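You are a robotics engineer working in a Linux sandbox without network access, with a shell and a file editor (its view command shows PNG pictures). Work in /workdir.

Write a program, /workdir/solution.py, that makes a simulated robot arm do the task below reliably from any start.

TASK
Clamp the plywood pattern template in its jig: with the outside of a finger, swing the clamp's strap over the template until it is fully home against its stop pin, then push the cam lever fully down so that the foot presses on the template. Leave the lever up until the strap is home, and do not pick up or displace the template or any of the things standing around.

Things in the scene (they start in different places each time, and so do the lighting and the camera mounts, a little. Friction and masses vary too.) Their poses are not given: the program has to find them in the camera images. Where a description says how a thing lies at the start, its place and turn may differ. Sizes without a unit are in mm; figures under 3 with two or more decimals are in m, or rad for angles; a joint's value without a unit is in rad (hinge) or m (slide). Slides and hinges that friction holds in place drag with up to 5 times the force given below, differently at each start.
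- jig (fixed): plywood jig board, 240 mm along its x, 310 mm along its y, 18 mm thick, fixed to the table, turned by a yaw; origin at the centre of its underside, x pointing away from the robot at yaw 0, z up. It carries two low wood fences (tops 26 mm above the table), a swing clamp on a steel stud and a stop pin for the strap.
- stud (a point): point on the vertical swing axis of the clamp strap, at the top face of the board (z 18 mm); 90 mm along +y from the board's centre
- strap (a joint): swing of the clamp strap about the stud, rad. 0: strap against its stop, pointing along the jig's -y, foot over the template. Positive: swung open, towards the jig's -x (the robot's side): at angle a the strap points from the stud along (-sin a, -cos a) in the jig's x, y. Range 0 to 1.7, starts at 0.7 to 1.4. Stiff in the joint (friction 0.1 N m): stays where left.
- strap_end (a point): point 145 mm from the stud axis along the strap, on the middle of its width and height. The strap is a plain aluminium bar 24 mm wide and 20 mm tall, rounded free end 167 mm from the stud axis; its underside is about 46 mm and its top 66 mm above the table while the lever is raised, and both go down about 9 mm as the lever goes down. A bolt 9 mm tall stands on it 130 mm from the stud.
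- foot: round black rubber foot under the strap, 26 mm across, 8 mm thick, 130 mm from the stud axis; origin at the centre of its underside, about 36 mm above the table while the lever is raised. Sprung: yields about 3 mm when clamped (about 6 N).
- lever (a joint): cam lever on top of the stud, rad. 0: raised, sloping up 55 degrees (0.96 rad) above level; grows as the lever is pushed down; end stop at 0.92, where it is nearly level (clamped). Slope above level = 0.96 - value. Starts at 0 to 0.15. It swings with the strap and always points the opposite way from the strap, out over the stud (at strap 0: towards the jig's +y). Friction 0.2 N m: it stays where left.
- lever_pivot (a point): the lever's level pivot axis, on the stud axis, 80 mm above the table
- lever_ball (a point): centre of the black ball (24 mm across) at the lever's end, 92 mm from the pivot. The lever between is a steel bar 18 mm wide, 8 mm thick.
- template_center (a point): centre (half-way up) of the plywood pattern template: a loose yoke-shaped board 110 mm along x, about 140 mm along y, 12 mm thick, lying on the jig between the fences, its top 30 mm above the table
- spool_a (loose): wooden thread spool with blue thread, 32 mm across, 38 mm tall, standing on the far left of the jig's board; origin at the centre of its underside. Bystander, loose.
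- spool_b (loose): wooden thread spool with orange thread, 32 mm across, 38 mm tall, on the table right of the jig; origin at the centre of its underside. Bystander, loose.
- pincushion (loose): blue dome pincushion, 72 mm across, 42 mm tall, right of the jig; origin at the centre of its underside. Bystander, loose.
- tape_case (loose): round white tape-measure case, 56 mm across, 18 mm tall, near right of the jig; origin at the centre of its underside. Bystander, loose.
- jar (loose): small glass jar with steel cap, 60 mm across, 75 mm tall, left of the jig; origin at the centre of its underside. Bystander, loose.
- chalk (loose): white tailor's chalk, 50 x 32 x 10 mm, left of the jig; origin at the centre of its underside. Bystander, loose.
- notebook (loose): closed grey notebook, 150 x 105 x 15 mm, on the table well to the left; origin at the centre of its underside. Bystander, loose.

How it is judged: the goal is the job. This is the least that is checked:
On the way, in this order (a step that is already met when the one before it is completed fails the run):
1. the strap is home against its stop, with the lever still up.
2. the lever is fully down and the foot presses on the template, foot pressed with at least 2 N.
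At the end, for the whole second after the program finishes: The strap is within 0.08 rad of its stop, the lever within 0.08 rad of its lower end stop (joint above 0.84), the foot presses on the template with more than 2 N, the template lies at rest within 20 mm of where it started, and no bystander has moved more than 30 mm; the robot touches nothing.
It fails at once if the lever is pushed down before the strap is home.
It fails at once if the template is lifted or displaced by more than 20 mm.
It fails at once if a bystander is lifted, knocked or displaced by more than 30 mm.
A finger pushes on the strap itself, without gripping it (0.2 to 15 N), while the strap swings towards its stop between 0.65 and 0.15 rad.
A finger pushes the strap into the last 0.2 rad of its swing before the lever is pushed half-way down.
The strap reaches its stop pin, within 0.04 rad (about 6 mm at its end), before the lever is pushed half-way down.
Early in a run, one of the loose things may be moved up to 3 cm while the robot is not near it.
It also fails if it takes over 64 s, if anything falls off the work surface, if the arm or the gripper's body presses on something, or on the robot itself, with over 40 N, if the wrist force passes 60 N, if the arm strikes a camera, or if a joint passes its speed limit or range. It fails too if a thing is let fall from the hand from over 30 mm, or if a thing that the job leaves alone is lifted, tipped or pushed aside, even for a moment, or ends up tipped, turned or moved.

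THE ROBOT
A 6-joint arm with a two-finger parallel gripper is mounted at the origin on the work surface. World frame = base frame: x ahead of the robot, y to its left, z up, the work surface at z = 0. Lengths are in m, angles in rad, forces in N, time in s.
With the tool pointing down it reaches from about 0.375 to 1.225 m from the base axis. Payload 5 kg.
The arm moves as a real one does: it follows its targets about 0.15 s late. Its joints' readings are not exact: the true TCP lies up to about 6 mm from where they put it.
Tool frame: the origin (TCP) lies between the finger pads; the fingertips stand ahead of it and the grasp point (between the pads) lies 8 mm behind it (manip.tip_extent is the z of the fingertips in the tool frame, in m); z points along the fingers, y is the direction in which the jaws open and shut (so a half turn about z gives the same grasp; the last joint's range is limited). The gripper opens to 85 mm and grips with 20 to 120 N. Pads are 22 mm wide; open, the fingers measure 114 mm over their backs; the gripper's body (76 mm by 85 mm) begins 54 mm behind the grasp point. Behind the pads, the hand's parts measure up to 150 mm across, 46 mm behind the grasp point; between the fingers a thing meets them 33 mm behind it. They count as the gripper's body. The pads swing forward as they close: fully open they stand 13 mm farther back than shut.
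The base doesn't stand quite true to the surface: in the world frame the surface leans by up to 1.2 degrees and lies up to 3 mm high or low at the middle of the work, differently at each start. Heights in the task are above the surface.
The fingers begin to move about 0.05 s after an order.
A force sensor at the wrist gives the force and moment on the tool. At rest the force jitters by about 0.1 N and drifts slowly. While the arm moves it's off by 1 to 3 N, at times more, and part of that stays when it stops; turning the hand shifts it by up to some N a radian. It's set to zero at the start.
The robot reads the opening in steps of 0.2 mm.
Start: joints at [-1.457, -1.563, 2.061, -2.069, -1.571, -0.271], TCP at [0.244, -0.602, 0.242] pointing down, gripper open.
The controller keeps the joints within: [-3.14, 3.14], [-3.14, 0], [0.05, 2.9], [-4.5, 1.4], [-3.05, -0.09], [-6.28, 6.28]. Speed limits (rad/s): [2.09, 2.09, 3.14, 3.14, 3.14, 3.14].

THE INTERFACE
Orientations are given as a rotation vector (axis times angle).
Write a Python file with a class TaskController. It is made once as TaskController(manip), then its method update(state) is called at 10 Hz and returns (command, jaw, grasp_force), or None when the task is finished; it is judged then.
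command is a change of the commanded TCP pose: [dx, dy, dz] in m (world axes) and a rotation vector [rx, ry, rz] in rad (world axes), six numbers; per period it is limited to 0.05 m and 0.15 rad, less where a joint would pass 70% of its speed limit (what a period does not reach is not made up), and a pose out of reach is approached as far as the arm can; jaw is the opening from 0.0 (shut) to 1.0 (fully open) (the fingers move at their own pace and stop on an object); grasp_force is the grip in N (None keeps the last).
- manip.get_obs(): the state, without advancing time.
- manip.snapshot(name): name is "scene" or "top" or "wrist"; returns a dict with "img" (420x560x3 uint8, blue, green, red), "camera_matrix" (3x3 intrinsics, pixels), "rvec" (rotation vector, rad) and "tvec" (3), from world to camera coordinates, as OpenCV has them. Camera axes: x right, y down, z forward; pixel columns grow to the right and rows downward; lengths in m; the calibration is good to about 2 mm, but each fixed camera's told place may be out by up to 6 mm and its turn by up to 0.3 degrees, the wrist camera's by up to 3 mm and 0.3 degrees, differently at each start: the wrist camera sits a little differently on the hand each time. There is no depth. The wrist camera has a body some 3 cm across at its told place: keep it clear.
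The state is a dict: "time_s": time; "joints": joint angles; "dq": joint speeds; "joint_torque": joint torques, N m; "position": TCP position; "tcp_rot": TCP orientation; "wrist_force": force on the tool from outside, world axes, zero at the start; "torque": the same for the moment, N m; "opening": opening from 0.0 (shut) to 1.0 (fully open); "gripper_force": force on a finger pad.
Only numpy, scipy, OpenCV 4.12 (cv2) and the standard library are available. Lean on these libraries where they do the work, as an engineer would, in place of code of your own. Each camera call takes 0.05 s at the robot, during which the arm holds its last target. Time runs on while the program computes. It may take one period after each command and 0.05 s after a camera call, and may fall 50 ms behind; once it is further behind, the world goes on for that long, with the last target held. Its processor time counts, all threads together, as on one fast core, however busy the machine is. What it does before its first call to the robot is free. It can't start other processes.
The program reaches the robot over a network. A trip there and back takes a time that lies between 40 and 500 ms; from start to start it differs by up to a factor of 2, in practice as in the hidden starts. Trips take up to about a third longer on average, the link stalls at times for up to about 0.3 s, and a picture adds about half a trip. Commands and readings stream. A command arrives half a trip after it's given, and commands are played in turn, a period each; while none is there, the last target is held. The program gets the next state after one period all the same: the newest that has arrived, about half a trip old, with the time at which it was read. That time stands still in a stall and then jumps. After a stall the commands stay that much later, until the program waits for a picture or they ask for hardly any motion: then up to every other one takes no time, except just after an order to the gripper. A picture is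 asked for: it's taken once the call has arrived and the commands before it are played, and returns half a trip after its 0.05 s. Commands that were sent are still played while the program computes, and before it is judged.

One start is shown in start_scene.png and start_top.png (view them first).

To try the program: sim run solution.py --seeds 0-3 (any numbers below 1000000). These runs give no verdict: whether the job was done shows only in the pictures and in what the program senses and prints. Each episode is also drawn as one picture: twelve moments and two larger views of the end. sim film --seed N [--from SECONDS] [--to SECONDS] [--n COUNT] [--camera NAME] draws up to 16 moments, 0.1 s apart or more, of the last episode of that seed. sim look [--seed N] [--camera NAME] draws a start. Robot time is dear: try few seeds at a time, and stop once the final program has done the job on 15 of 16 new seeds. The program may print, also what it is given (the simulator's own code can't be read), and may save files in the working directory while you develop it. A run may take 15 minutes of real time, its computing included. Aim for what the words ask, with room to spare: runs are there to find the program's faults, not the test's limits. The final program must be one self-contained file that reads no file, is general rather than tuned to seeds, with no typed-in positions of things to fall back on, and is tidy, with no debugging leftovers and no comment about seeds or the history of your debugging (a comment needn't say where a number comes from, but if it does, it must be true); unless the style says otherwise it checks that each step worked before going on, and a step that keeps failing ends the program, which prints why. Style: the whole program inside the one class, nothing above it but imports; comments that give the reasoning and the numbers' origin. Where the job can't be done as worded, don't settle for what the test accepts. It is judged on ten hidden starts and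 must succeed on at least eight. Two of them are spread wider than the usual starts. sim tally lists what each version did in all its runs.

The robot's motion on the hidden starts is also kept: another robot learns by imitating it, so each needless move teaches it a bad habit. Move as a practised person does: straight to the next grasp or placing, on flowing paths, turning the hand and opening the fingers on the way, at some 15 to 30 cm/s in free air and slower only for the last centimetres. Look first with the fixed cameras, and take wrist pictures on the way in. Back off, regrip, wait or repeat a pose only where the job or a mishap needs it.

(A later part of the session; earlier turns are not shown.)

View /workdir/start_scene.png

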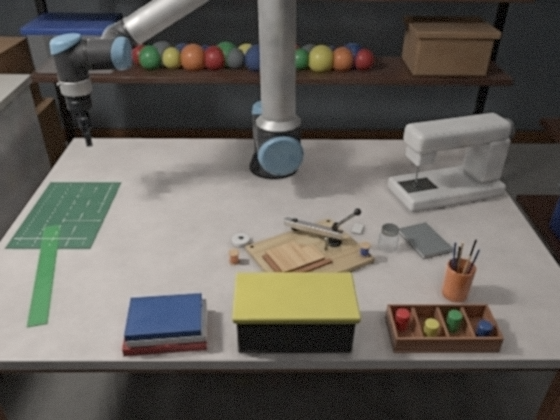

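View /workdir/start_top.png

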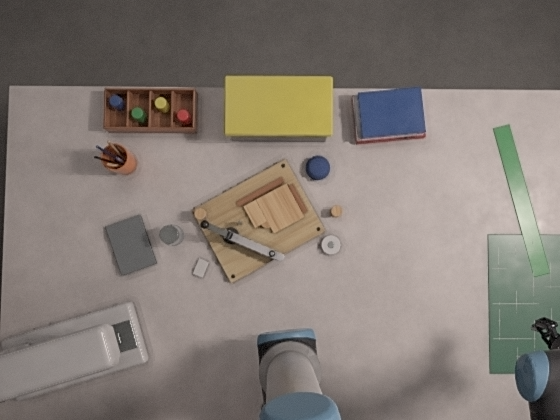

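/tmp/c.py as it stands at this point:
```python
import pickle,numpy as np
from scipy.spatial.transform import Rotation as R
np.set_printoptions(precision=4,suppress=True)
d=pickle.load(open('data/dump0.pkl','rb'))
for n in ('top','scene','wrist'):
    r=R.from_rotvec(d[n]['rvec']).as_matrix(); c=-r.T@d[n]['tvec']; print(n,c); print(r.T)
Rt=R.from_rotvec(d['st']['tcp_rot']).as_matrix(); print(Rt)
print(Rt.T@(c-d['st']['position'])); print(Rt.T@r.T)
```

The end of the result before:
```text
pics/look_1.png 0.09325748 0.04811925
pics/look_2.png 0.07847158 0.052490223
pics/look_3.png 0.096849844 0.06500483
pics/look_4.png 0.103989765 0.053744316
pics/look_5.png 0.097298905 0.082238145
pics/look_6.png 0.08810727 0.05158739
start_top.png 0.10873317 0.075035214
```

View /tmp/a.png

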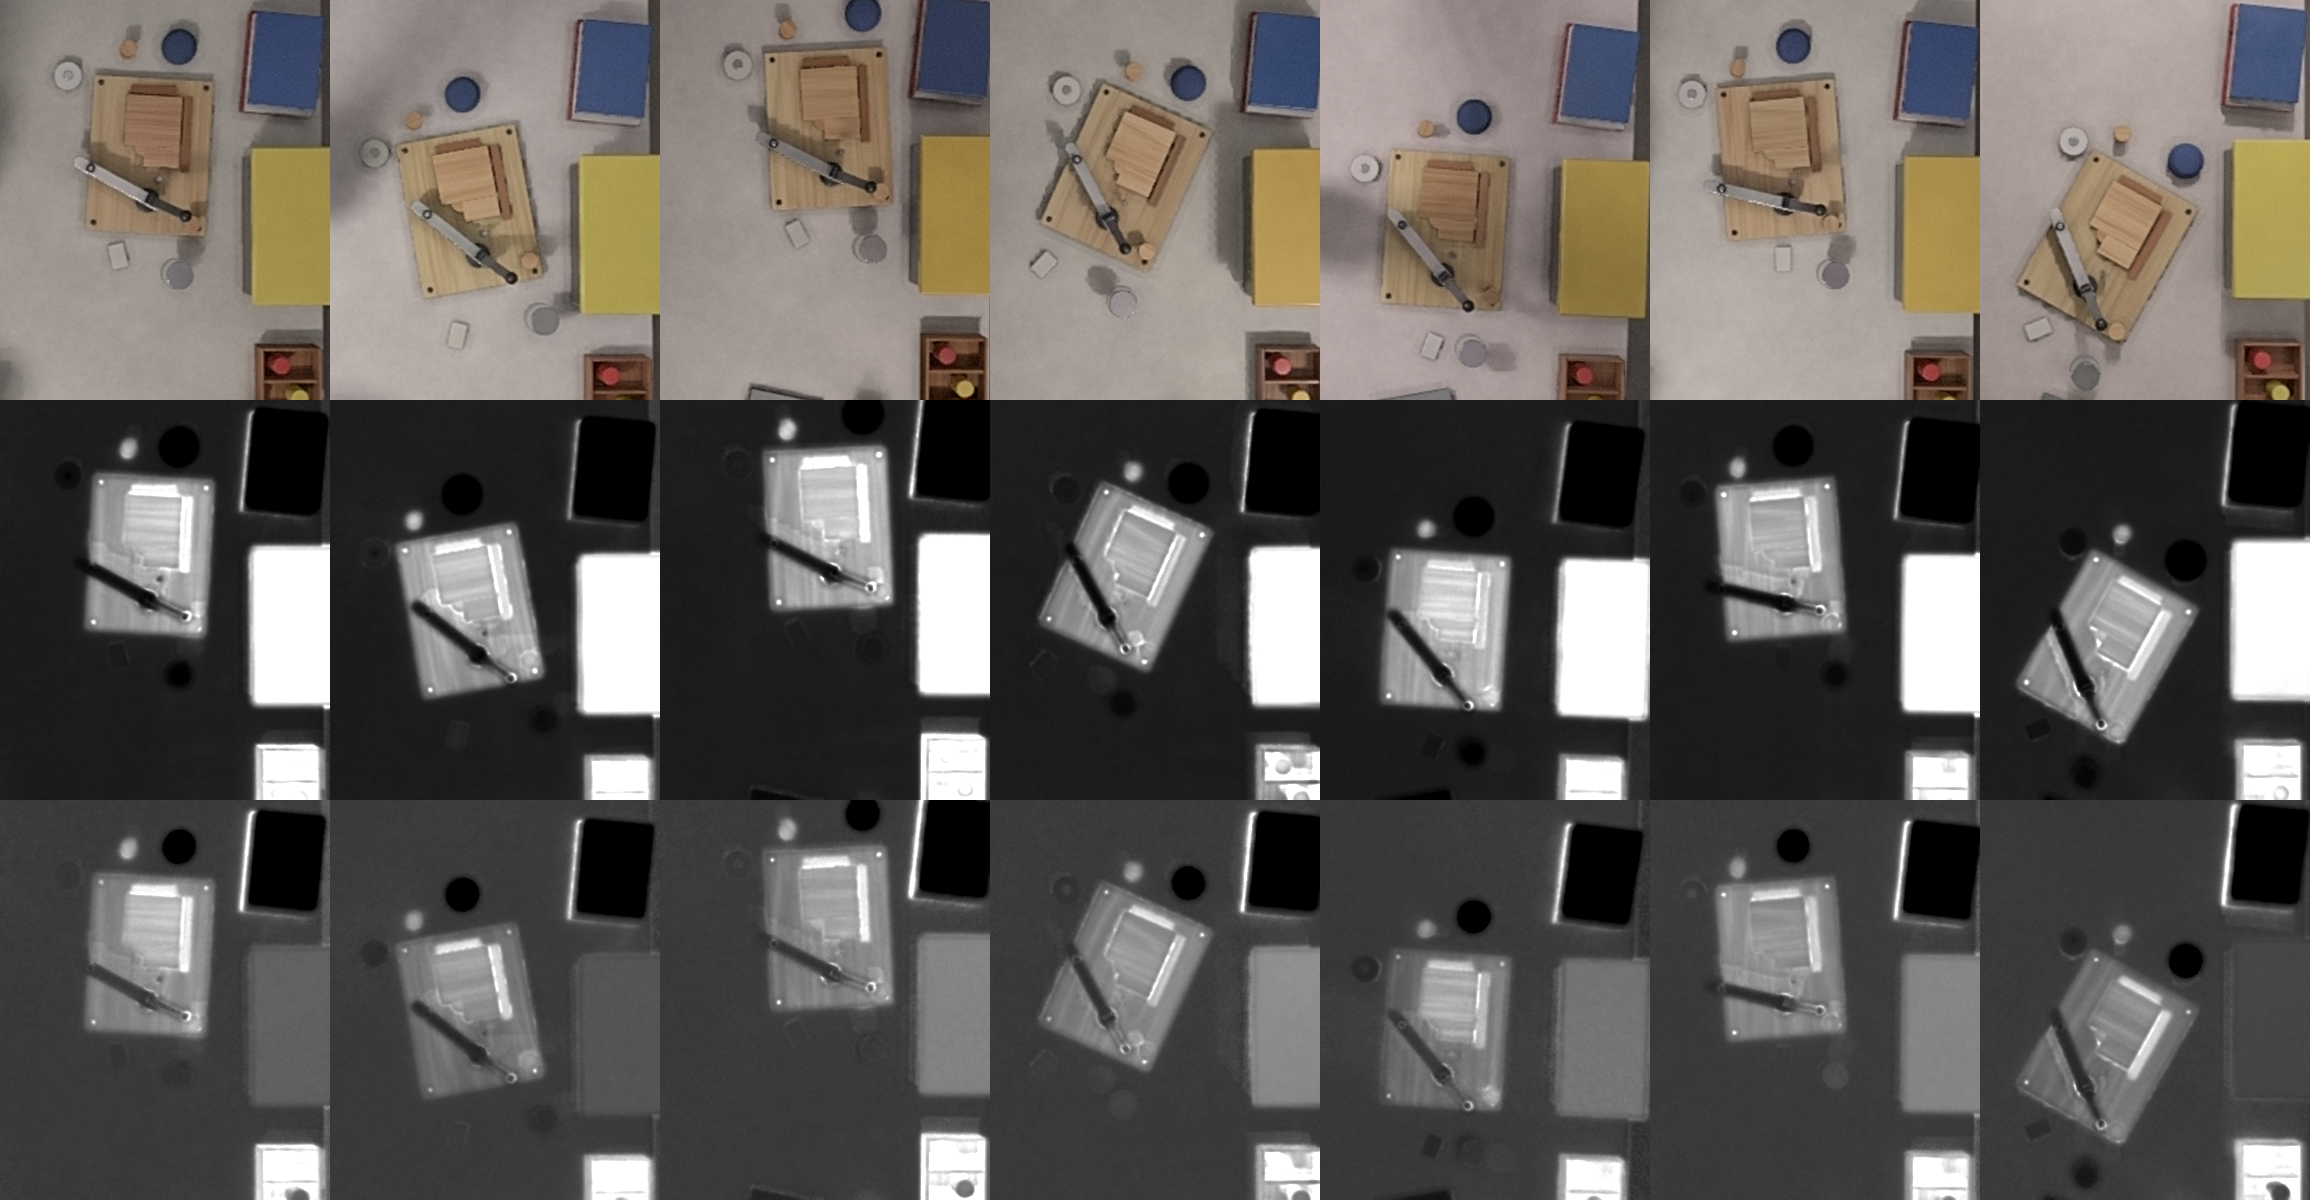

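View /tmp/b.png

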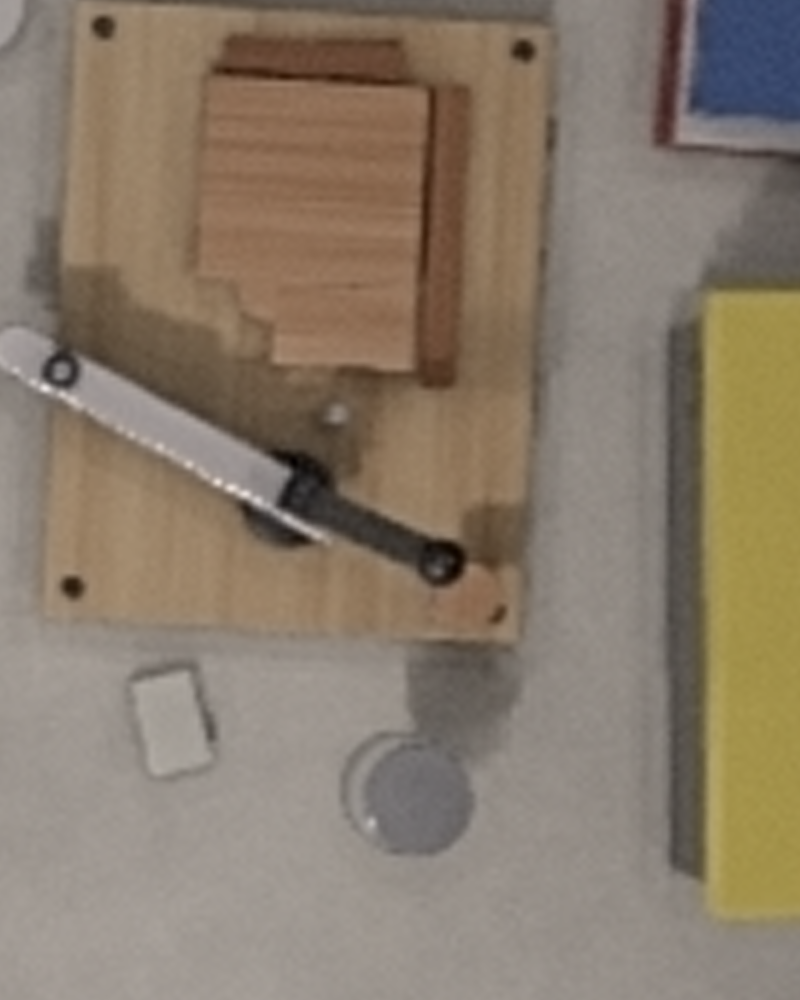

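```bash
cd /workdir; cat > dev/probe.py <<'E'
import cv2,numpy as np,pickle,time
from scipy.spatial.transform import Rotation as R
from scipy.ndimage import map_coordinates
def proj(c,P): return cv2.projectPoints(np.asarray(P,float).reshape(-1,3),c['rvec'],c['tvec'],c['camera_matrix'],None)[0].reshape(-1,2)
def rect(c,img,z,x0,y0,n,m,s):
    src=np.float32([[0,0],[n,0],[n,m],[0,m]])
    H=cv2.getPerspectiveTransform(src,proj(c,[[x0+u*s,y0+v*s,z] for u,v in src]).astype(np.float32))
    return cv2.warpPerspective(img,H,(n,m),flags=cv2.INTER_LINEAR|cv2.WARP_INVERSE_MAP)
def find(c):
    g=cv2.GaussianBlur(c['img'],(0,0),.8).astype(np.float32)+8
    w=np.log(g[...,2]/g[...,0]); s=.004
    r=rect(c,w,.018,.2,-.55,220,275,s); wood=np.clip((r-np.median(r))/.2,0,1)
    u,v=np.meshgrid(*[np.arange(-55,56)*s]*2); best=(-9,)
    for yaw in np.arange(-.9,.91,.03):
        x=u*np.cos(yaw)+v*np.sin(yaw); y=-u*np.sin(yaw)+v*np.cos(yaw)
        d=np.maximum(abs(x)-.12,abs(y)-.155); i=(d<0)&(d>-.02); o=(d>0)&(d<.02)
        _,m,_,l=cv2.minMaxLoc(cv2.matchTemplate(wood,np.float32(i/i.sum()-o/o.sum()),cv2.TM_CCORR))
        if m>best[0]: best=(m,.2+(l[0]+55)*s,-.55+(l[1]+55)*s,yaw)
    _,x,y,yaw=best
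    stud=np.array([x-.09*np.sin(yaw),y+.09*np.cos(yaw),0])
    sc=[];A=np.arange(0,1.7,.01)
    for a in A:
        u=np.array([np.sin(yaw-a),-np.cos(yaw-a),0]); n=np.array([np.cos(yaw-a),np.sin(yaw-a),0])
        p=proj(c,[stud+u*r+n*k+[0,0,.064] for r in np.arange(.03,.12,.01) for k in(-.009,0,.009)])
        sc.append(map_coordinates(w,p.T[::-1],order=1).mean())
    print(best,A[np.argmin(sc)])
    return stud,yaw,A[np.argmin(sc)]
class TaskController:
    def __init__(s,m):
        s.m=m; s.g=s.run(); s.log=[]; s.pics=[]
    def update(s,st):
        s.st=st
        r=next(s.g,None)
        s.log.append(dict(st,cmd=s.p.copy(),h=s.h))
        if r is None: pickle.dump((s.log,s.pics),open('/workdir/data/probe_%d.pkl'%int(s.stud[0]*1e4),'wb'))
        return r
    def go(s,p,h):
        c=np.r_[p-s.p,0,0,h-s.h]; s.p=p.copy(); s.h=h
        return c,0.,80.
    def line(s,p,h,T):
        p0,h0=s.p.copy(),s.h
        for t in np.linspace(0,1,int(T*10)+1)[1:]:
            k=t*t*(3-2*t); yield s.go(p0+(p-p0)*k,h0+(h-h0)*k)
    def pic(s,n='wrist'):
        c=s.m.snapshot(n); c['st']=s.m.get_obs(); c['name']=n; s.pics.append(c); return c
    def run(s):
        s.p=s.st['position'].copy(); M=R.from_rotvec(s.st['tcp_rot']).as_matrix(); s.h=np.arctan2(M[1,0],M[0,0])
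        stud,yaw,a=find(s.pic('top')); s.stud=stud
        def at(a,r,k,z):
            u=np.array([np.sin(yaw-a),-np.cos(yaw-a),0]); n=np.array([np.cos(yaw-a),np.sin(yaw-a),0])
            return stud+u*r+n*k+[0,0,z+.011]
        H=lambda a: yaw-a+np.pi/2
        yield from s.line(at(a,.14,-.05,.2),H(a),3.5); s.pic()
        yield from s.line(at(a,.14,-.05,.13),H(a),.8); s.pic()
        yield from s.line(at(a,.14,-.05,.05),H(a),.8); s.pic()
        yield from s.line(at(a,.14,-.022,.05),H(a),.5)
        for b in np.arange(a,.15,-.05): yield s.go(at(b,.14,-.022,.05),H(b))
        for i in range(4): yield s.go(s.p,s.h)
        f0=s.st['wrist_force'].copy()
        while b>-.15:
            b-=.006; yield s.go(at(b,.14,-.022,.05),H(b))
            if np.linalg.norm(s.st['wrist_force']-f0)>7: break
        for i in range(5): yield s.go(s.p,s.h)
        s.pic(); print('home at',b)
        yield from s.line(at(0,.14,-.035,.1),H(0),.7); s.pic()
        yield from s.line(at(0,.08,-.02,.19),H(0),.9); s.pic()
        yield from s.line(at(0,.02,-.01,.19),H(0),.7); s.pic()
        yield from s.line(at(0,-.053,0,.19),H(0),.7); s.pic(); s.pic('top'); s.pic('scene')
E
sim run dev/probe.py --seeds 0; ls data pics
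```

```text
seed 0: ran (19.16 s, 0.06 s of it while the program computed)
  peaks (forces smoothed over 0.04 s; joint_speed as a share of its limit): {'wrist_N': 24.63, 'joint_speed': 0.25}
  printed:
    (0.7358986139297485, 0.6000000000000001, -0.09000000000000002, np.float64(0.06000000000000083)) 1.1400000000000001
    home at -0.03200000000000082
seed 0 drawn, picture: /workdir/pics/film_2_0.png
1 run
data:
dump0.pkl
probe_5946.pkl

pics:
film_2_0.png
look_1.png
look_2.png
look_3.png
look_4.png
look_5.png
look_6.png
look_7.png
look_8.png
```

```bash
cd /workdir; cat > /tmp/c.py <<E
import pickle,numpy as np,cv2
np.set_printoptions(precision=2,suppress=True,linewidth=200)
log,pics=pickle.load(open('data/probe_5946.pkl','rb'))
w=[p['img'] for p in pics if p['name']=='wrist']
cv2.imwrite('/tmp/a.png',np.vstack([np.hstack(w[:4]),np.hstack(w[4:])]))
for l in log: print('%.2f'%l['time_s'],l['cmd']*1e3,l['position']*1e3,l['wrist_force'],'%.2f %.1f'%(l['opening'],l['gripper_force']))
E
python3 /tmp/c.py
```

View /tmp/a.png

View /workdir/pics/film_2_0.png

```text
0.00 [ 244.46 -601.08  242.25] [ 243.97 -602.47  242.33] [0. 0. 0.] 1.00 0.0
0.27 [ 245.89 -597.    242.03] [ 243.96 -602.48  242.31] [-0.01 -0.05 -0.01] 1.00 0.0
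0.42 [ 248.21 -590.41  241.68] [ 243.99 -602.48  242.35] [-0.09 -0.08  0.07] 1.00 0.0
0.51 [ 251.34 -581.46  241.19] [ 244.12 -602.17  242.32] [-0.22 -0.06 -0.23] 0.90 0.0
0.62 [ 255.25 -570.32  240.59] [ 244.83 -600.12  242.19] [-0.55 -0.29 -0.3 ] 0.71 0.0
0.72 [ 259.87 -557.15  239.88] [ 246.12 -596.4   241.99] [-0.69 -0.54 -0.29] 0.54 0.0
0.81 [ 265.15 -542.11  239.07] [ 248.1  -590.69  241.72] [-0.98 -0.59 -0.18] 0.38 0.0
0.91 [ 271.02 -525.36  238.17] [ 251.13 -582.17  241.24] [-0.46 -0.74 -0.87] 0.19 0.0
1.01 [ 277.44 -507.07  237.18] [ 254.92 -571.51  240.69] [ 0.2   0.07 -0.46] 0.01 0.0
1.12 [ 284.34 -487.4   236.12] [ 260.27 -556.46  239.95] [-0.4   0.32 -0.02] 0.00 0.0
1.21 [ 291.66 -466.51  234.99] [ 264.6  -544.13  239.29] [ 0.53  0.79 -0.42] 0.00 0.0
1.32 [ 299.36 -444.57  233.81] [ 271.41 -524.86  238.27] [-1.36 -0.11 -0.3 ] 0.00 0.0
1.42 [ 307.37 -421.73  232.57] [ 277.3  -508.25  237.38] [-1.   -0.14 -1.15] 0.00 0.0
1.51 [ 315.64 -398.16  231.3 ] [ 283.6  -490.4   236.44] [ 0.36  0.23 -0.52] 0.00 0.0
1.62 [ 324.1  -374.02  230.  ] [ 291.51 -468.05  235.29] [-0.82  0.78  0.74] 0.00 0.0
1.69 [ 332.71 -349.48  228.67] [ 297.25 -451.79  234.4 ] [-0.6  -0.62 -0.67] 0.00 0.0
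1.80 [ 341.41 -324.69  227.33] [ 305.88 -427.42  233.09] [-1.43  0.39 -0.46] 0.00 0.0
1.89 [ 350.13 -299.83  225.99] [ 313.42 -406.06  231.92] [0.68 0.01 0.27] 0.00 0.0
2.02 [ 358.82 -275.04  224.65] [ 323.99 -376.13  230.32] [-0.61 -0.33  0.11] 0.00 0.0
2.12 [ 367.43 -250.49  223.33] [ 333.31 -349.68  228.89] [-1.74  0.19  0.14] 0.00 0.0
2.22 [ 375.9  -226.36  222.03] [ 341.31 -327.03  227.68] [-2.14 -1.19  0.26] 0.00 0.0
2.33 [ 384.17 -202.79  220.76] [ 350.74 -300.16  226.14] [-0.73  1.07  0.58] 0.00 0.0
2.42 [ 392.18 -179.95  219.52] [ 358.74 -277.55  224.95] [-0.53  0.14  0.05] 0.00 0.0
2.52 [ 399.87 -158.01  218.34] [ 367.34 -253.08  223.61] [-1.86 -0.61 -0.51] 0.00 0.0
2.62 [ 407.2  -137.12  217.21] [ 376.44 -226.94  222.13] [-0.76 -0.74 -0.22] 0.00 0.0
2.73 [ 414.1  -117.45  216.15] [ 384.67 -203.51  220.87] [-0.22  0.56 -1.56] 0.00 0.0
2.82 [420.52 -99.16 215.16] [ 391.95 -182.59  219.7 ] [-0.78  0.19 -0.07] 0.00 0.0
2.92 [426.39 -82.41 214.26] [ 400.2  -158.88  218.39] [ 0.29 -0.61 -0.31] 0.00 0.0
3.02 [431.67 -67.37 213.45] [ 407.46 -138.07  217.28] [-1.24 -1.7   1.65] 0.00 0.0
3.12 [436.29 -54.2  212.74] [ 414.29 -118.46  216.21] [-1.06 -0.27 -0.51] 0.00 0.0
3.23 [440.19 -43.06 212.13] [ 420.62 -100.23  215.27] [-1.23 -1.66  0.43] 0.00 0.0
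3.32 [443.33 -34.11 211.65] [425.94 -84.87 214.43] [-0.23 -2.01 -0.11] 0.00 0.0
3.42 [445.64 -27.52 211.3 ] [431.6  -68.52 213.55] [-1.72 -0.57  0.47] 0.00 0.0
3.52 [447.07 -23.44 211.08] [435.76 -56.41 212.91] [-0.6   0.02 -0.85] 0.00 0.0
3.60 [447.56 -22.05 211.  ] [439.04 -46.86 212.35] [-1.78 -0.56 -1.22] 0.00 0.0
3.73 [447.56 -22.05 207.99] [443.02 -35.35 211.75] [-1.84 -0.56 -0.14] 0.00 0.0
4.08 [447.56 -22.05 200.06] [447.44 -22.51 211.06] [-1.22 -0.53  0.1 ] 0.00 0.0
4.18 [447.56 -22.05 188.85] [447.56 -22.19 210.9 ] [-1.17 -0.83  0.08] 0.00 0.0
4.27 [447.56 -22.05 176.  ] [447.64 -22.15 209.8 ] [-0.94 -1.08  0.45] 0.00 0.0
4.38 [447.56 -22.05 163.15] [447.74 -22.16 205.21] [-1.77 -0.19  0.63] 0.00 0.0
4.48 [447.56 -22.05 151.94] [447.79 -22.16 196.21] [-1.38 -0.21  0.1 ] 0.00 0.0
4.58 [447.56 -22.05 144.01] [447.8  -22.16 185.06] [-0.96 -0.95  0.02] 0.00 0.0
4.67 [447.56 -22.05 141.  ] [447.79 -22.19 173.77] [-1.19 -1.52 -0.11] 0.00 0.0
4.78 [447.56 -22.05 137.56] [447.72 -22.12 160.83] [-1.66 -1.22 -0.56] 0.00 0.0
5.12 [447.56 -22.05 128.5 ] [447.48 -22.04 141.63] [-1.72 -0.89 -0.36] 0.00 0.0
5.20 [447.56 -22.05 115.69] [447.56 -22.05 141.21] [-1.48 -1.13  0.09] 0.00 0.0
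5.32 [447.56 -22.05 101.  ] [447.65 -22.12 139.09] [-0.97 -0.81 -0.16] 0.00 0.0
5.42 [447.56 -22.05  86.31] [447.78 -22.16 133.72] [-1.6  -0.44 -0.02] 0.00 0.0
5.53 [447.56 -22.05  73.5 ] [447.82 -22.16 123.05] [-1.39 -1.08  1.27] 0.00 0.0
5.62 [447.56 -22.05  64.44] [447.91 -22.22 111.35] [-1.71 -0.33  0.42] 0.00 0.0
5.72 [447.56 -22.05  61.  ] [447.89 -22.2   96.08] [-0.36 -1.57  0.78] 0.00 0.0
5.81 [448.94 -24.62  61.  ] [447.8  -22.17  84.71] [-0.76 -0.85 -0.05] 0.00 0.0
6.15 [452.21 -30.74  61.  ] [447.49 -22.04  61.83] [-1.17 -0.61 -0.23] 0.00 0.0
6.26 [456.11 -38.05  61.  ] [447.59 -22.24  61.2 ] [-1.41 -0.67 -0.19] 0.00 0.0
6.36 [459.39 -44.18  61.  ] [448.33 -23.62  61.02] [-1.41 -0.35 -0.02] 0.00 0.0
6.46 [460.76 -46.74  61.  ] [450.51 -27.56  61.  ] [-1.59 -0.43 -0.32] 0.00 0.0
6.56 [460.76 -46.74  61.  ] [453.73 -33.53  60.99] [-2.41 -1.55 -0.31] 0.00 0.0
6.65 [463.26 -53.38  61.  ] [456.84 -39.29  61.03] [-0.51 -1.18 -0.25] 0.00 0.0
6.75 [466.08 -59.87  61.  ] [459.27 -43.83  61.08] [-1.1  -1.19  0.04] 0.00 0.0
6.86 [469.22 -66.22  61.  ] [460.34 -46.14  60.92] [-2.95  2.27  1.34] -0.00 1.5
6.94 [472.68 -72.41  61.  ] [461.47 -49.12  60.87] [-4.1   1.72  1.91] -0.00 1.6
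7.06 [476.45 -78.41  61.  ] [464.13 -55.6   60.82] [-5.1   0.83  1.84] -0.00 1.6
7.16 [480.5  -84.22  61.  ] [466.97 -61.79  60.82] [-4.36  1.6   2.45] -0.00 1.6
7.22 [484.85 -89.82  61.  ] [469.06 -65.94  60.81] [-4.91  0.43  0.87] -0.00 1.6
7.35 [489.47 -95.19  61.  ] [473.37 -73.59  60.75] [-4.55 -0.19  1.26] -0.00 1.6
7.46 [ 494.35 -100.32   61.  ] [477.5  -80.02  60.78] [-5.45  0.59  0.31] -0.00 1.6
7.54 [ 499.48 -105.21   61.  ] [480.93 -84.82  60.78] [-5.25 -0.03 -0.43] -0.00 1.6
7.66 [ 504.85 -109.83   61.  ] [486.07 -91.27  60.77] [-5.71 -1.11 -0.38] -0.00 1.6
7.74 [ 510.44 -114.18   61.  ] [489.95 -95.75  60.77] [-5.58 -0.53 -0.24] -0.00 1.6
7.86 [ 516.24 -118.25   61.  ] [ 495.69 -101.67   60.76] [-4.6  -1.26  0.41] -0.00 1.6
7.93 [ 522.24 -122.01   61.  ] [ 499.57 -105.29   60.76] [-5.4  -0.14 -0.07] -0.00 1.6
8.06 [ 528.42 -125.48   61.  ] [ 506.33 -111.02   60.76] [-5.05 -1.33 -1.24] -0.00 1.6
8.16 [ 534.77 -128.63   61.  ] [ 511.99 -115.3    60.78] [-5.84 -2.37 -0.84] -0.00 1.6
8.25 [ 541.27 -131.46   61.  ] [ 517.31 -118.9    60.84] [-4.88 -2.99 -0.82] -0.00 1.6
8.35 [ 547.89 -133.96   61.  ] [ 523.09 -122.43   60.82] [-5.78 -3.62 -0.13] -0.00 1.6
8.46 [ 554.64 -136.13   61.  ] [ 529.66 -126.12   60.82] [-5.47 -2.88 -0.32] -0.00 1.6
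8.54 [ 554.64 -136.13   61.  ] [ 534.98 -128.69   60.83] [-4.73 -2.6  -0.97] -0.00 1.6
8.66 [ 554.64 -136.13   61.  ] [ 542.56 -131.96   60.84] [-4.68 -4.68 -1.49] -0.00 1.6
8.76 [ 554.64 -136.13   61.  ] [ 549.04 -134.33   60.84] [-2.54 -3.04 -0.87] -0.00 1.5
8.83 [ 554.64 -136.13   61.  ] [ 552.16 -135.44   60.88] [-3.9  -2.84 -1.4 ] -0.00 1.5
8.96 [ 555.46 -136.37   61.  ] [ 553.92 -136.     60.85] [-4.28 -3.66 -0.6 ] -0.00 1.5
9.06 [ 556.27 -136.6    61.  ] [ 554.22 -136.1    60.83] [-4.62 -3.51 -0.59] -0.00 1.5
9.16 [ 557.09 -136.83   61.  ] [ 554.33 -136.14   60.84] [-4.41 -3.45 -0.51] -0.00 1.5
9.26 [ 557.91 -137.05   61.  ] [ 554.76 -136.27   60.86] [-4.44 -3.57 -0.3 ] -0.00 1.5
9.35 [ 558.74 -137.27   61.  ] [ 555.38 -136.47   60.86] [-3.89 -3.45 -0.61] -0.00 1.5
9.44 [ 559.56 -137.48   61.  ] [ 556.08 -136.66   60.86] [-4.58 -3.37 -0.21] -0.00 1.5
9.56 [ 560.38 -137.69   61.  ] [ 557.02 -136.9    60.84] [-4.07 -3.74 -0.71] -0.00 1.5
9.66 [ 561.21 -137.89   61.  ] [ 557.86 -137.15   60.88] [-4.11 -4.21 -0.34] -0.00 1.5
9.75 [ 562.04 -138.09   61.  ] [ 558.63 -137.37   60.89] [-4.16 -3.87 -0.71] -0.00 1.5
9.86 [ 562.87 -138.28   61.  ] [ 559.5  -137.61   60.87] [-4.4  -3.83 -0.43] -0.00 1.5
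9.94 [ 563.69 -138.47   61.  ] [ 560.19 -137.78   60.87] [-4.29 -3.58 -0.5 ] -0.00 1.5
10.06 [ 564.52 -138.65   61.  ] [ 561.15 -138.01   60.86] [-4.05 -3.28 -0.47] -0.00 1.5
10.16 [ 565.36 -138.83   61.  ] [ 561.98 -138.2    60.87] [-4.08 -3.27 -0.65] -0.00 1.5
10.25 [ 566.19 -139.     61.  ] [ 562.75 -138.38   60.87] [-4.51 -3.66 -0.45] -0.00 1.5
10.36 [ 567.02 -139.17   61.  ] [ 563.67 -138.59   60.9 ] [-4.08 -4.31 -0.42] -0.00 1.5
10.44 [ 567.86 -139.33   61.  ] [ 564.33 -138.74   60.86] [-4.24 -3.31 -0.47] -0.00 1.5
10.53 [ 568.69 -139.49   61.  ] [ 565.11 -138.93   60.88] [-4.01 -3.95 -0.45] -0.00 1.5
10.64 [ 569.53 -139.64   61.  ] [ 566.   -139.1    60.89] [-3.84 -4.51 -0.4 ] -0.00 1.5
10.75 [ 570.37 -139.79   61.  ] [ 566.92 -139.3    60.9 ] [-4.23 -4.13 -0.11] -0.00 1.5
10.85 [ 571.2  -139.93   61.  ] [ 567.75 -139.43   60.89] [-4.24 -4.1  -0.46] -0.00 1.5
10.96 [ 572.04 -140.07   61.  ] [ 568.66 -139.61   60.88] [-3.61 -3.87 -0.83] -0.00 1.5
11.06 [ 572.88 -140.21   61.  ] [ 569.52 -139.78   60.9 ] [-3.73 -3.98 -0.51] -0.00 1.5
11.16 [ 573.72 -140.33   61.  ] [ 570.35 -139.94   60.89] [-4.47 -3.85 -0.81] -0.00 1.5
11.26 [ 574.57 -140.46   61.  ] [ 571.2  -140.07   60.9 ] [-4.35 -4.39 -0.45] -0.00 1.5
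11.36 [ 575.41 -140.57   61.  ] [ 572.02 -140.19   60.87] [-4.33 -4.23 -0.56] -0.00 1.5
11.46 [ 576.25 -140.69   61.  ] [ 572.89 -140.32   60.9 ] [-3.61 -4.3  -0.72] -0.00 1.5
11.55 [ 577.09 -140.79   61.  ] [ 573.63 -140.44   60.91] [-3.82 -3.89 -0.51] -0.00 1.5
11.65 [ 577.94 -140.9    61.  ] [ 574.48 -140.61   60.92] [-3.76 -4.12  0.04] -0.00 1.5
11.75 [ 578.78 -140.99   61.  ] [ 575.36 -140.71   60.92] [-3.61 -4.66 -0.29] -0.00 1.5
11.84 [ 579.63 -141.09   61.  ] [ 576.1  -140.79   60.9 ] [-3.86 -4.55 -0.45] -0.00 1.5
11.96 [ 580.47 -141.17   61.  ] [ 577.08 -140.92   60.88] [-3.16 -4.26 -0.61] -0.00 1.5
12.06 [ 581.32 -141.26   61.  ] [ 577.95 -141.04   60.92] [-3.7  -3.97 -0.7 ] -0.00 1.5
12.12 [ 582.17 -141.33   61.  ] [ 578.5 -141.1   60.9] [-3.41 -4.46 -0.37] -0.00 1.5
12.26 [ 583.01 -141.41   61.  ] [ 579.62 -141.22   60.9 ] [-3.92 -3.69 -0.34] -0.00 1.5
12.36 [ 583.86 -141.47   61.  ] [ 580.48 -141.3    60.91] [-3.66 -3.77 -0.42] -0.00 1.5
12.43 [ 584.71 -141.53   61.  ] [ 580.97 -141.38   60.87] [-6.18 -4.62 -0.07] -0.00 2.7
12.56 [ 585.56 -141.59   61.  ] [ 581.81 -141.49   60.73] [-10.46  -5.82   1.67] -0.00 5.0
12.64 [ 585.56 -141.59   61.  ] [ 582.3  -141.54   60.63] [-13.56  -6.87   2.79] -0.00 6.5
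12.75 [ 585.56 -141.59   61.  ] [ 582.99 -141.64   60.55] [-17.47  -8.12   4.21] -0.00 8.5
12.86 [ 585.56 -141.59   61.  ] [ 583.62 -141.69   60.41] [-20.72  -9.22   5.04] -0.00 10.3
12.96 [ 585.56 -141.59   61.  ] [ 583.93 -141.75   60.33] [-22.25  -9.91   6.1 ] -0.00 11.2
13.06 [ 585.56 -141.59   61.  ] [ 584.02 -141.77   60.32] [-22.75 -10.03   6.11] -0.00 11.5
13.16 [ 584.59 -141.61   63.77] [ 584.05 -141.75   60.32] [-22.92 -10.09   6.24] -0.00 11.6
13.51 [ 582.09 -141.67   70.91] [ 584.04 -141.75   60.27] [-23.03 -10.05   6.23] -0.00 11.6
13.59 [ 578.67 -141.76   80.68] [ 583.93 -141.77   60.45] [-22.22  -9.89   4.78] -0.00 11.3
13.71 [ 574.95 -141.84   91.32] [ 583.03 -141.55   62.36] [-16.22  -7.17  -8.12] -0.00 7.8
13.81 [ 571.53 -141.93  101.09] [ 581.53 -141.22   67.37] [-7.13 -2.34 -3.83] -0.00 2.9
13.91 [ 569.03 -141.99  108.23] [ 580.15 -141.71   75.86] [-0.83 -2.35 -0.06] -0.00 0.0
13.99 [ 568.06 -142.01  111.  ] [ 577.73 -141.81   83.25] [-1.34 -1.42  0.87] 0.00 0.0
14.10 [ 568.45 -139.92  114.09] [ 574.24 -141.92   93.67] [-1.09 -1.22  1.13] 0.00 0.0
14.44 [ 569.5  -134.34  122.36] [ 568.38 -142.07  110.51] [-0.63 -1.72 -0.28] 0.00 0.0
14.55 [ 571.01 -126.25  134.33] [ 568.23 -141.78  111.19] [-0.81 -1.99 -0.46] 0.00 0.0
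14.62 [ 572.8  -116.66  148.53] [ 568.24 -140.87  112.54] [-0.93 -2.44 -0.97] 0.00 0.0
14.75 [ 574.69 -106.57  163.47] [ 569.06 -136.21  119.39] [-0.94 -2.36 -0.72] 0.00 0.0
14.84 [576.49 -96.98 177.67] [ 570.26 -130.23  128.29] [-1.47 -1.49 -1.36] 0.00 0.0
14.94 [578.   -88.89 189.64] [ 571.95 -121.89  140.75] [-1.53 -2.4  -0.46] 0.00 0.0
15.05 [579.05 -83.3  197.91] [ 574.02 -111.7   156.02] [-1.33 -2.44  0.69] 0.00 0.0
15.15 [579.44 -81.22 201.  ] [ 575.8  -102.85  169.38] [-1.42 -0.84  0.23] 0.00 0.0
15.25 [579.79 -77.87 201.  ] [577.03 -95.38 180.16] [-0.52 -1.09 -0.27] 0.00 0.0
15.59 [580.7  -69.22 201.  ] [579.49 -81.8  200.36] [-0.46 -1.93  0.08] 0.00 0.0
15.69 [581.95 -57.41 201.  ] [579.52 -81.2  200.86] [-0.25 -2.01 -0.35] 0.00 0.0
15.79 [583.31 -44.53 201.  ] [579.74 -78.91 200.96] [-0.36 -2.05 -0.38] 0.00 0.0
15.89 [584.55 -32.72 201.  ] [580.39 -72.95 201.  ] [-0.4  -2.21 -0.42] 0.00 0.0
15.97 [585.47 -24.08 201.  ] [581.13 -66.17 201.03] [-0.67 -1.55 -0.51] 0.00 0.0
16.09 [585.82 -20.73 201.  ] [582.58 -52.55 201.01] [-0.26 -1.38  0.06] 0.00 0.0
16.18 [586.13 -16.66 201.  ] [583.72 -41.85 201.01] [-0.62 -1.93  0.38] 0.00 0.0
16.51 [586.93  -6.16 201.  ] [585.73 -21.66 201.01] [-0.37 -1.18 -0.08] 0.00 0.0
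16.62 [588.03   8.19 201.  ] [585.83 -20.76 201.01] [-0.73 -2.1  -0.24] 0.00 0.0
16.71 [589.22  23.83 201.  ] [586.01 -18.62 200.97] [-1.   -1.93 -0.12] 0.00 0.0
16.82 [590.31  38.18 201.  ] [586.61 -11.46 201.01] [-0.56 -2.23  0.4 ] 0.00 0.0
16.89 [591.11  48.67 201.  ] [587.25  -3.32 200.98] [ 0.26 -2.56  0.14] 0.00 0.0
17.00 [591.43  52.74 201.  ] [588.46  11.35 201.02] [-0.87 -2.09 -0.08] 0.00 0.0
17.11 [591.43  52.74 201.  ] [589.63  26.96 200.99] [-0.72 -1.    1.48] 0.00 0.0
```

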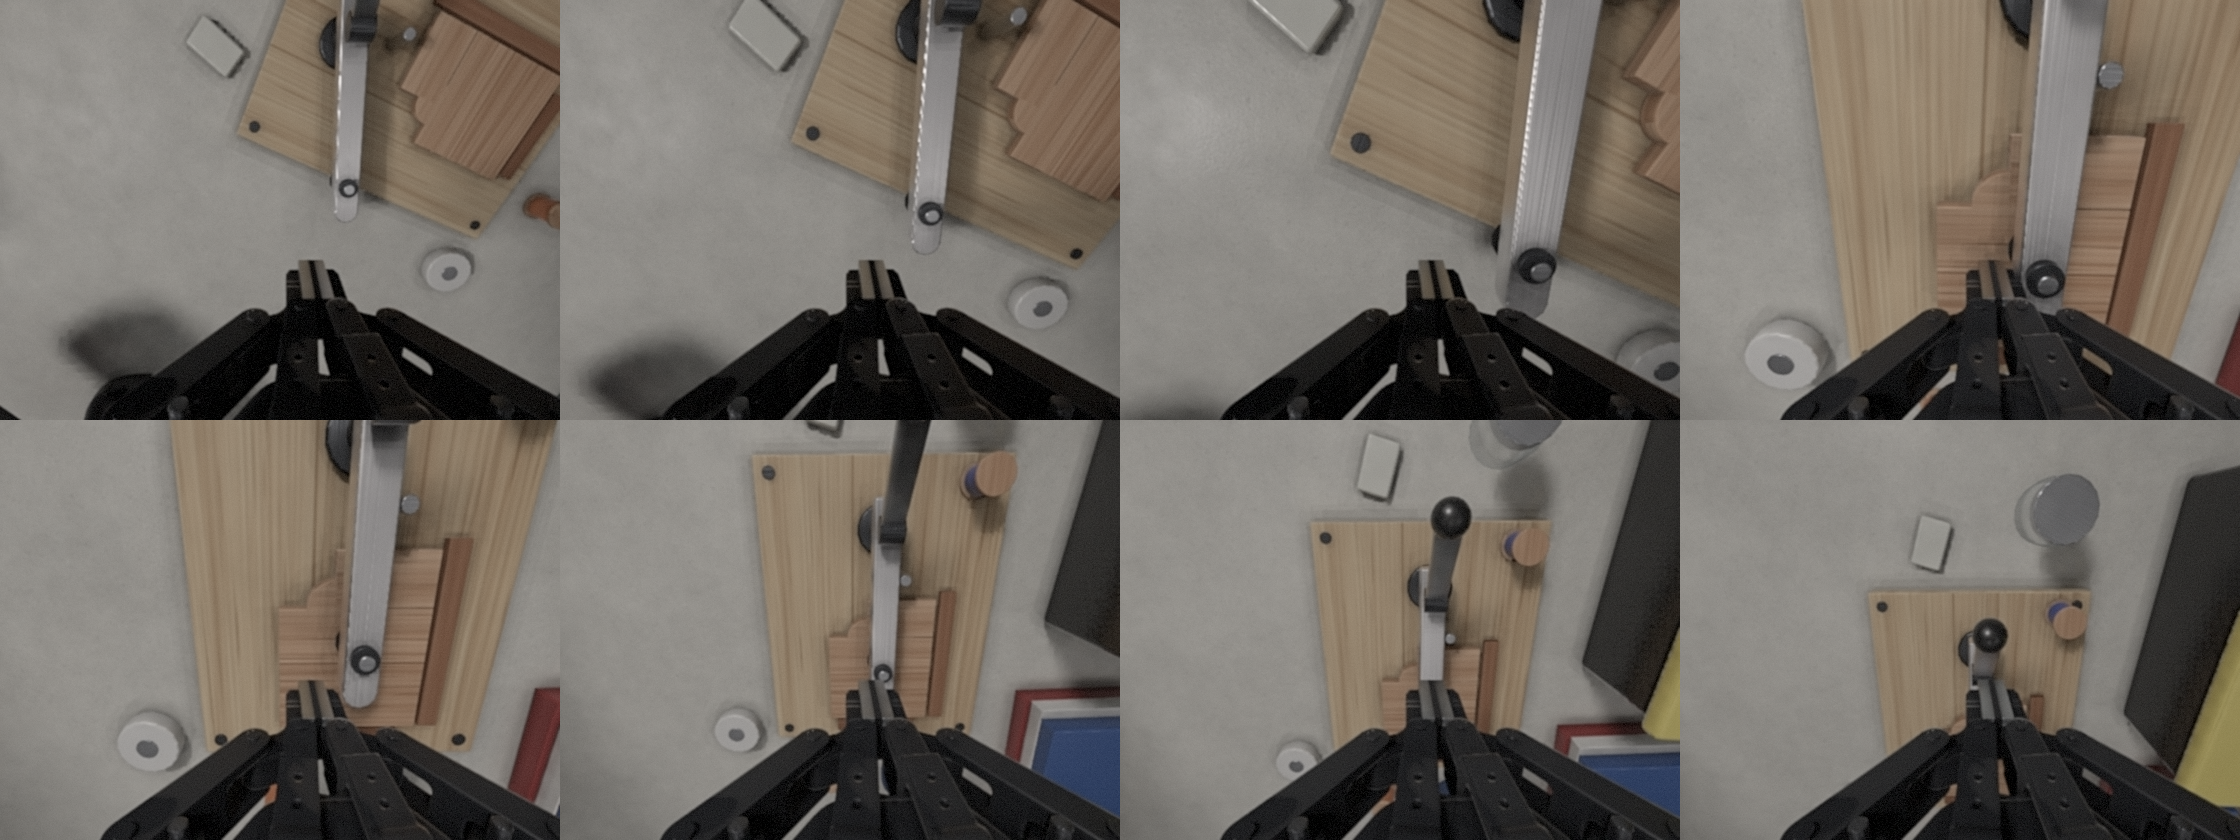

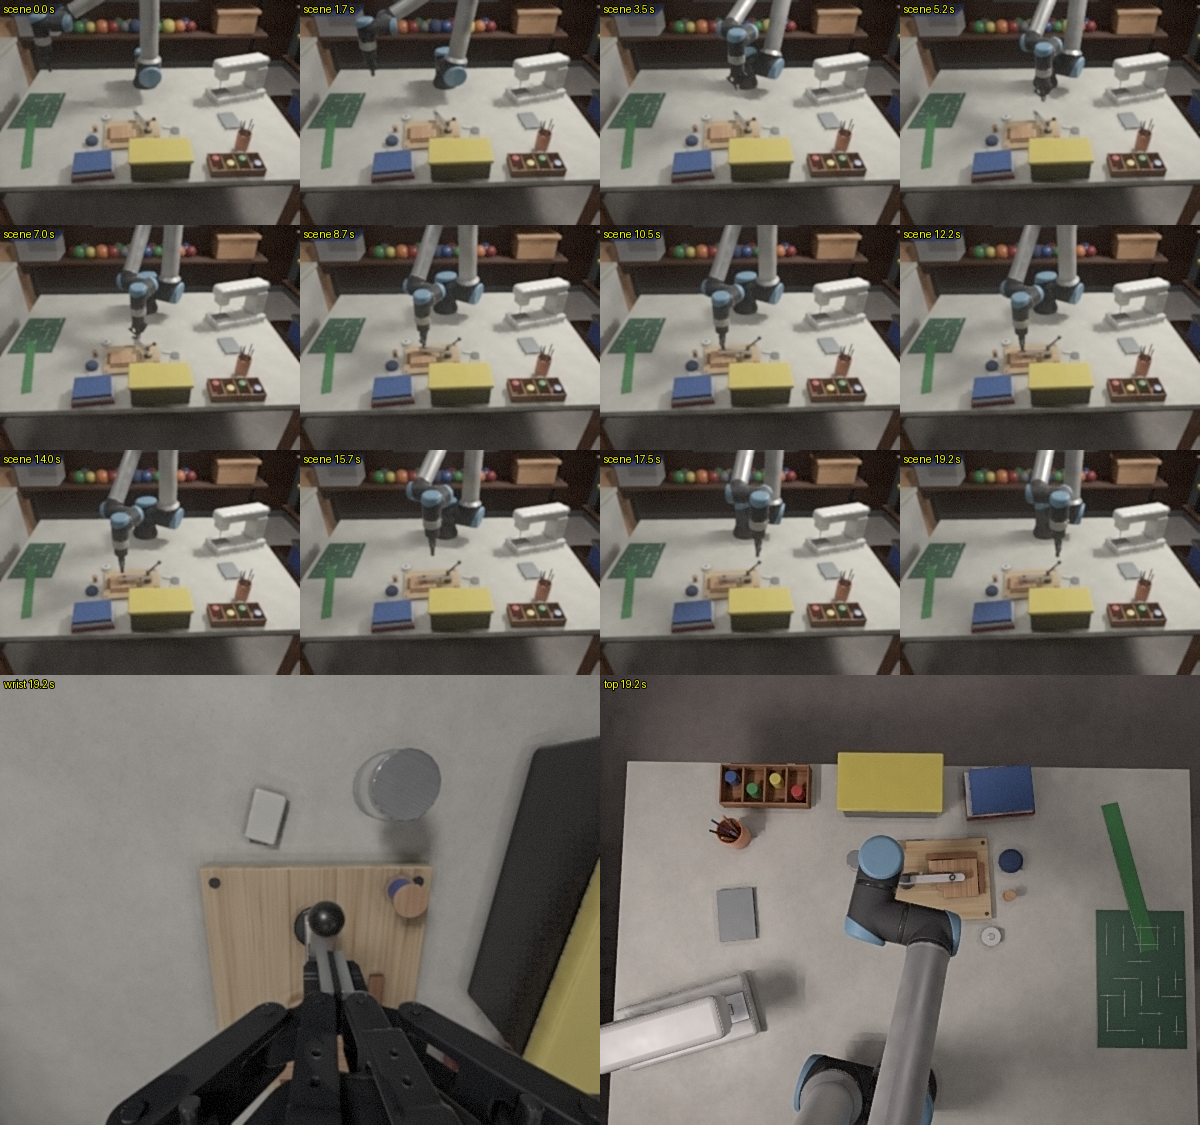

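```bash
cd /workdir; cat > /tmp/c.py <<E
import pickle,numpy as np,cv2
from scipy.spatial.transform import Rotation as R
np.set_printoptions(precision=2,suppress=True,linewidth=200)
log,pics=pickle.load(open('data/probe_5946.pkl','rb'))
w=[p for p in pics if p['name']=='wrist']
f=lambda im,x,y:cv2.resize(cv2.convertScaleAbs(im[y-50:y+50,x-60:x+60],alpha=1.4),None,fx=5,fy=5,interpolation=cv2.INTER_CUBIC)
cv2.imwrite('/tmp/a.png',np.vstack([np.hstack([f(w[0]['img'],314,280),f(w[3]['img'],330,280),f(w[6]['img'],314,280)]),np.hstack([f(w[6]['img'],325,110),f(w[6]['img'],315,200),f(w[7]['img'],315,220)])]))
K=w[0]['camera_matrix']
for P in ([.011,0,.011],[-.011,0,.011],[.011,.007,.011],[.011,.0145,.011],[.011,0,-.01]):
    q=np.array([[0,-.9458,-.3247],[1,0,0],[0,-.3247,.9458]]).T@(np.array(P)-[.0842,-.0139,-.1314]); q=K@q; print(P,q[:2]/q[2])
for p in w:
    r=R.from_rotvec(p['rvec']).as_matrix(); c=-r.T@p['tvec'];Rt=R.from_rotvec(p['st']['tcp_rot']).as_matrix()
    print(p['st']['time_s'],Rt.T@(c-p['st']['position'])*1e3, list(p))
E
python3 /tmp/c.py
```

View /tmp/a.png

```text
[0.011, 0, 0.011] [307.71 253.53]
[-0.011, 0, 0.011] [306.61 288.31]
[0.011, 0.007, 0.011] [320.58 253.53]
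[0.011, 0.0145, 0.011] [334.36 253.53]
[0.011, 0, -0.01] [311.37 273.92]
3.9833 [  82.17  -11.27 -131.48] ['img', 'camera_matrix', 'rvec', 'tvec', 'st', 'name']
5.025 [  84.21  -13.75 -136.65] ['img', 'camera_matrix', 'rvec', 'tvec', 'st', 'name']
6.05 [  84.24  -13.73 -137.11] ['img', 'camera_matrix', 'rvec', 'tvec', 'st', 'name']
13.4083 [  84.12  -13.84 -131.4 ] ['img', 'camera_matrix', 'rvec', 'tvec', 'st', 'name']
14.35 [  84.01  -12.4  -126.53] ['img', 'camera_matrix', 'rvec', 'tvec', 'st', 'name']
15.475 [  81.12  -14.56 -126.9 ] ['img', 'camera_matrix', 'rvec', 'tvec', 'st', 'name']
16.4 [  79.43  -14.61 -131.39] ['img', 'camera_matrix', 'rvec', 'tvec', 'st', 'name']
17.35 [  77.3   -14.71 -131.4 ] ['img', 'camera_matrix', 'rvec', 'tvec', 'st', 'name']
```

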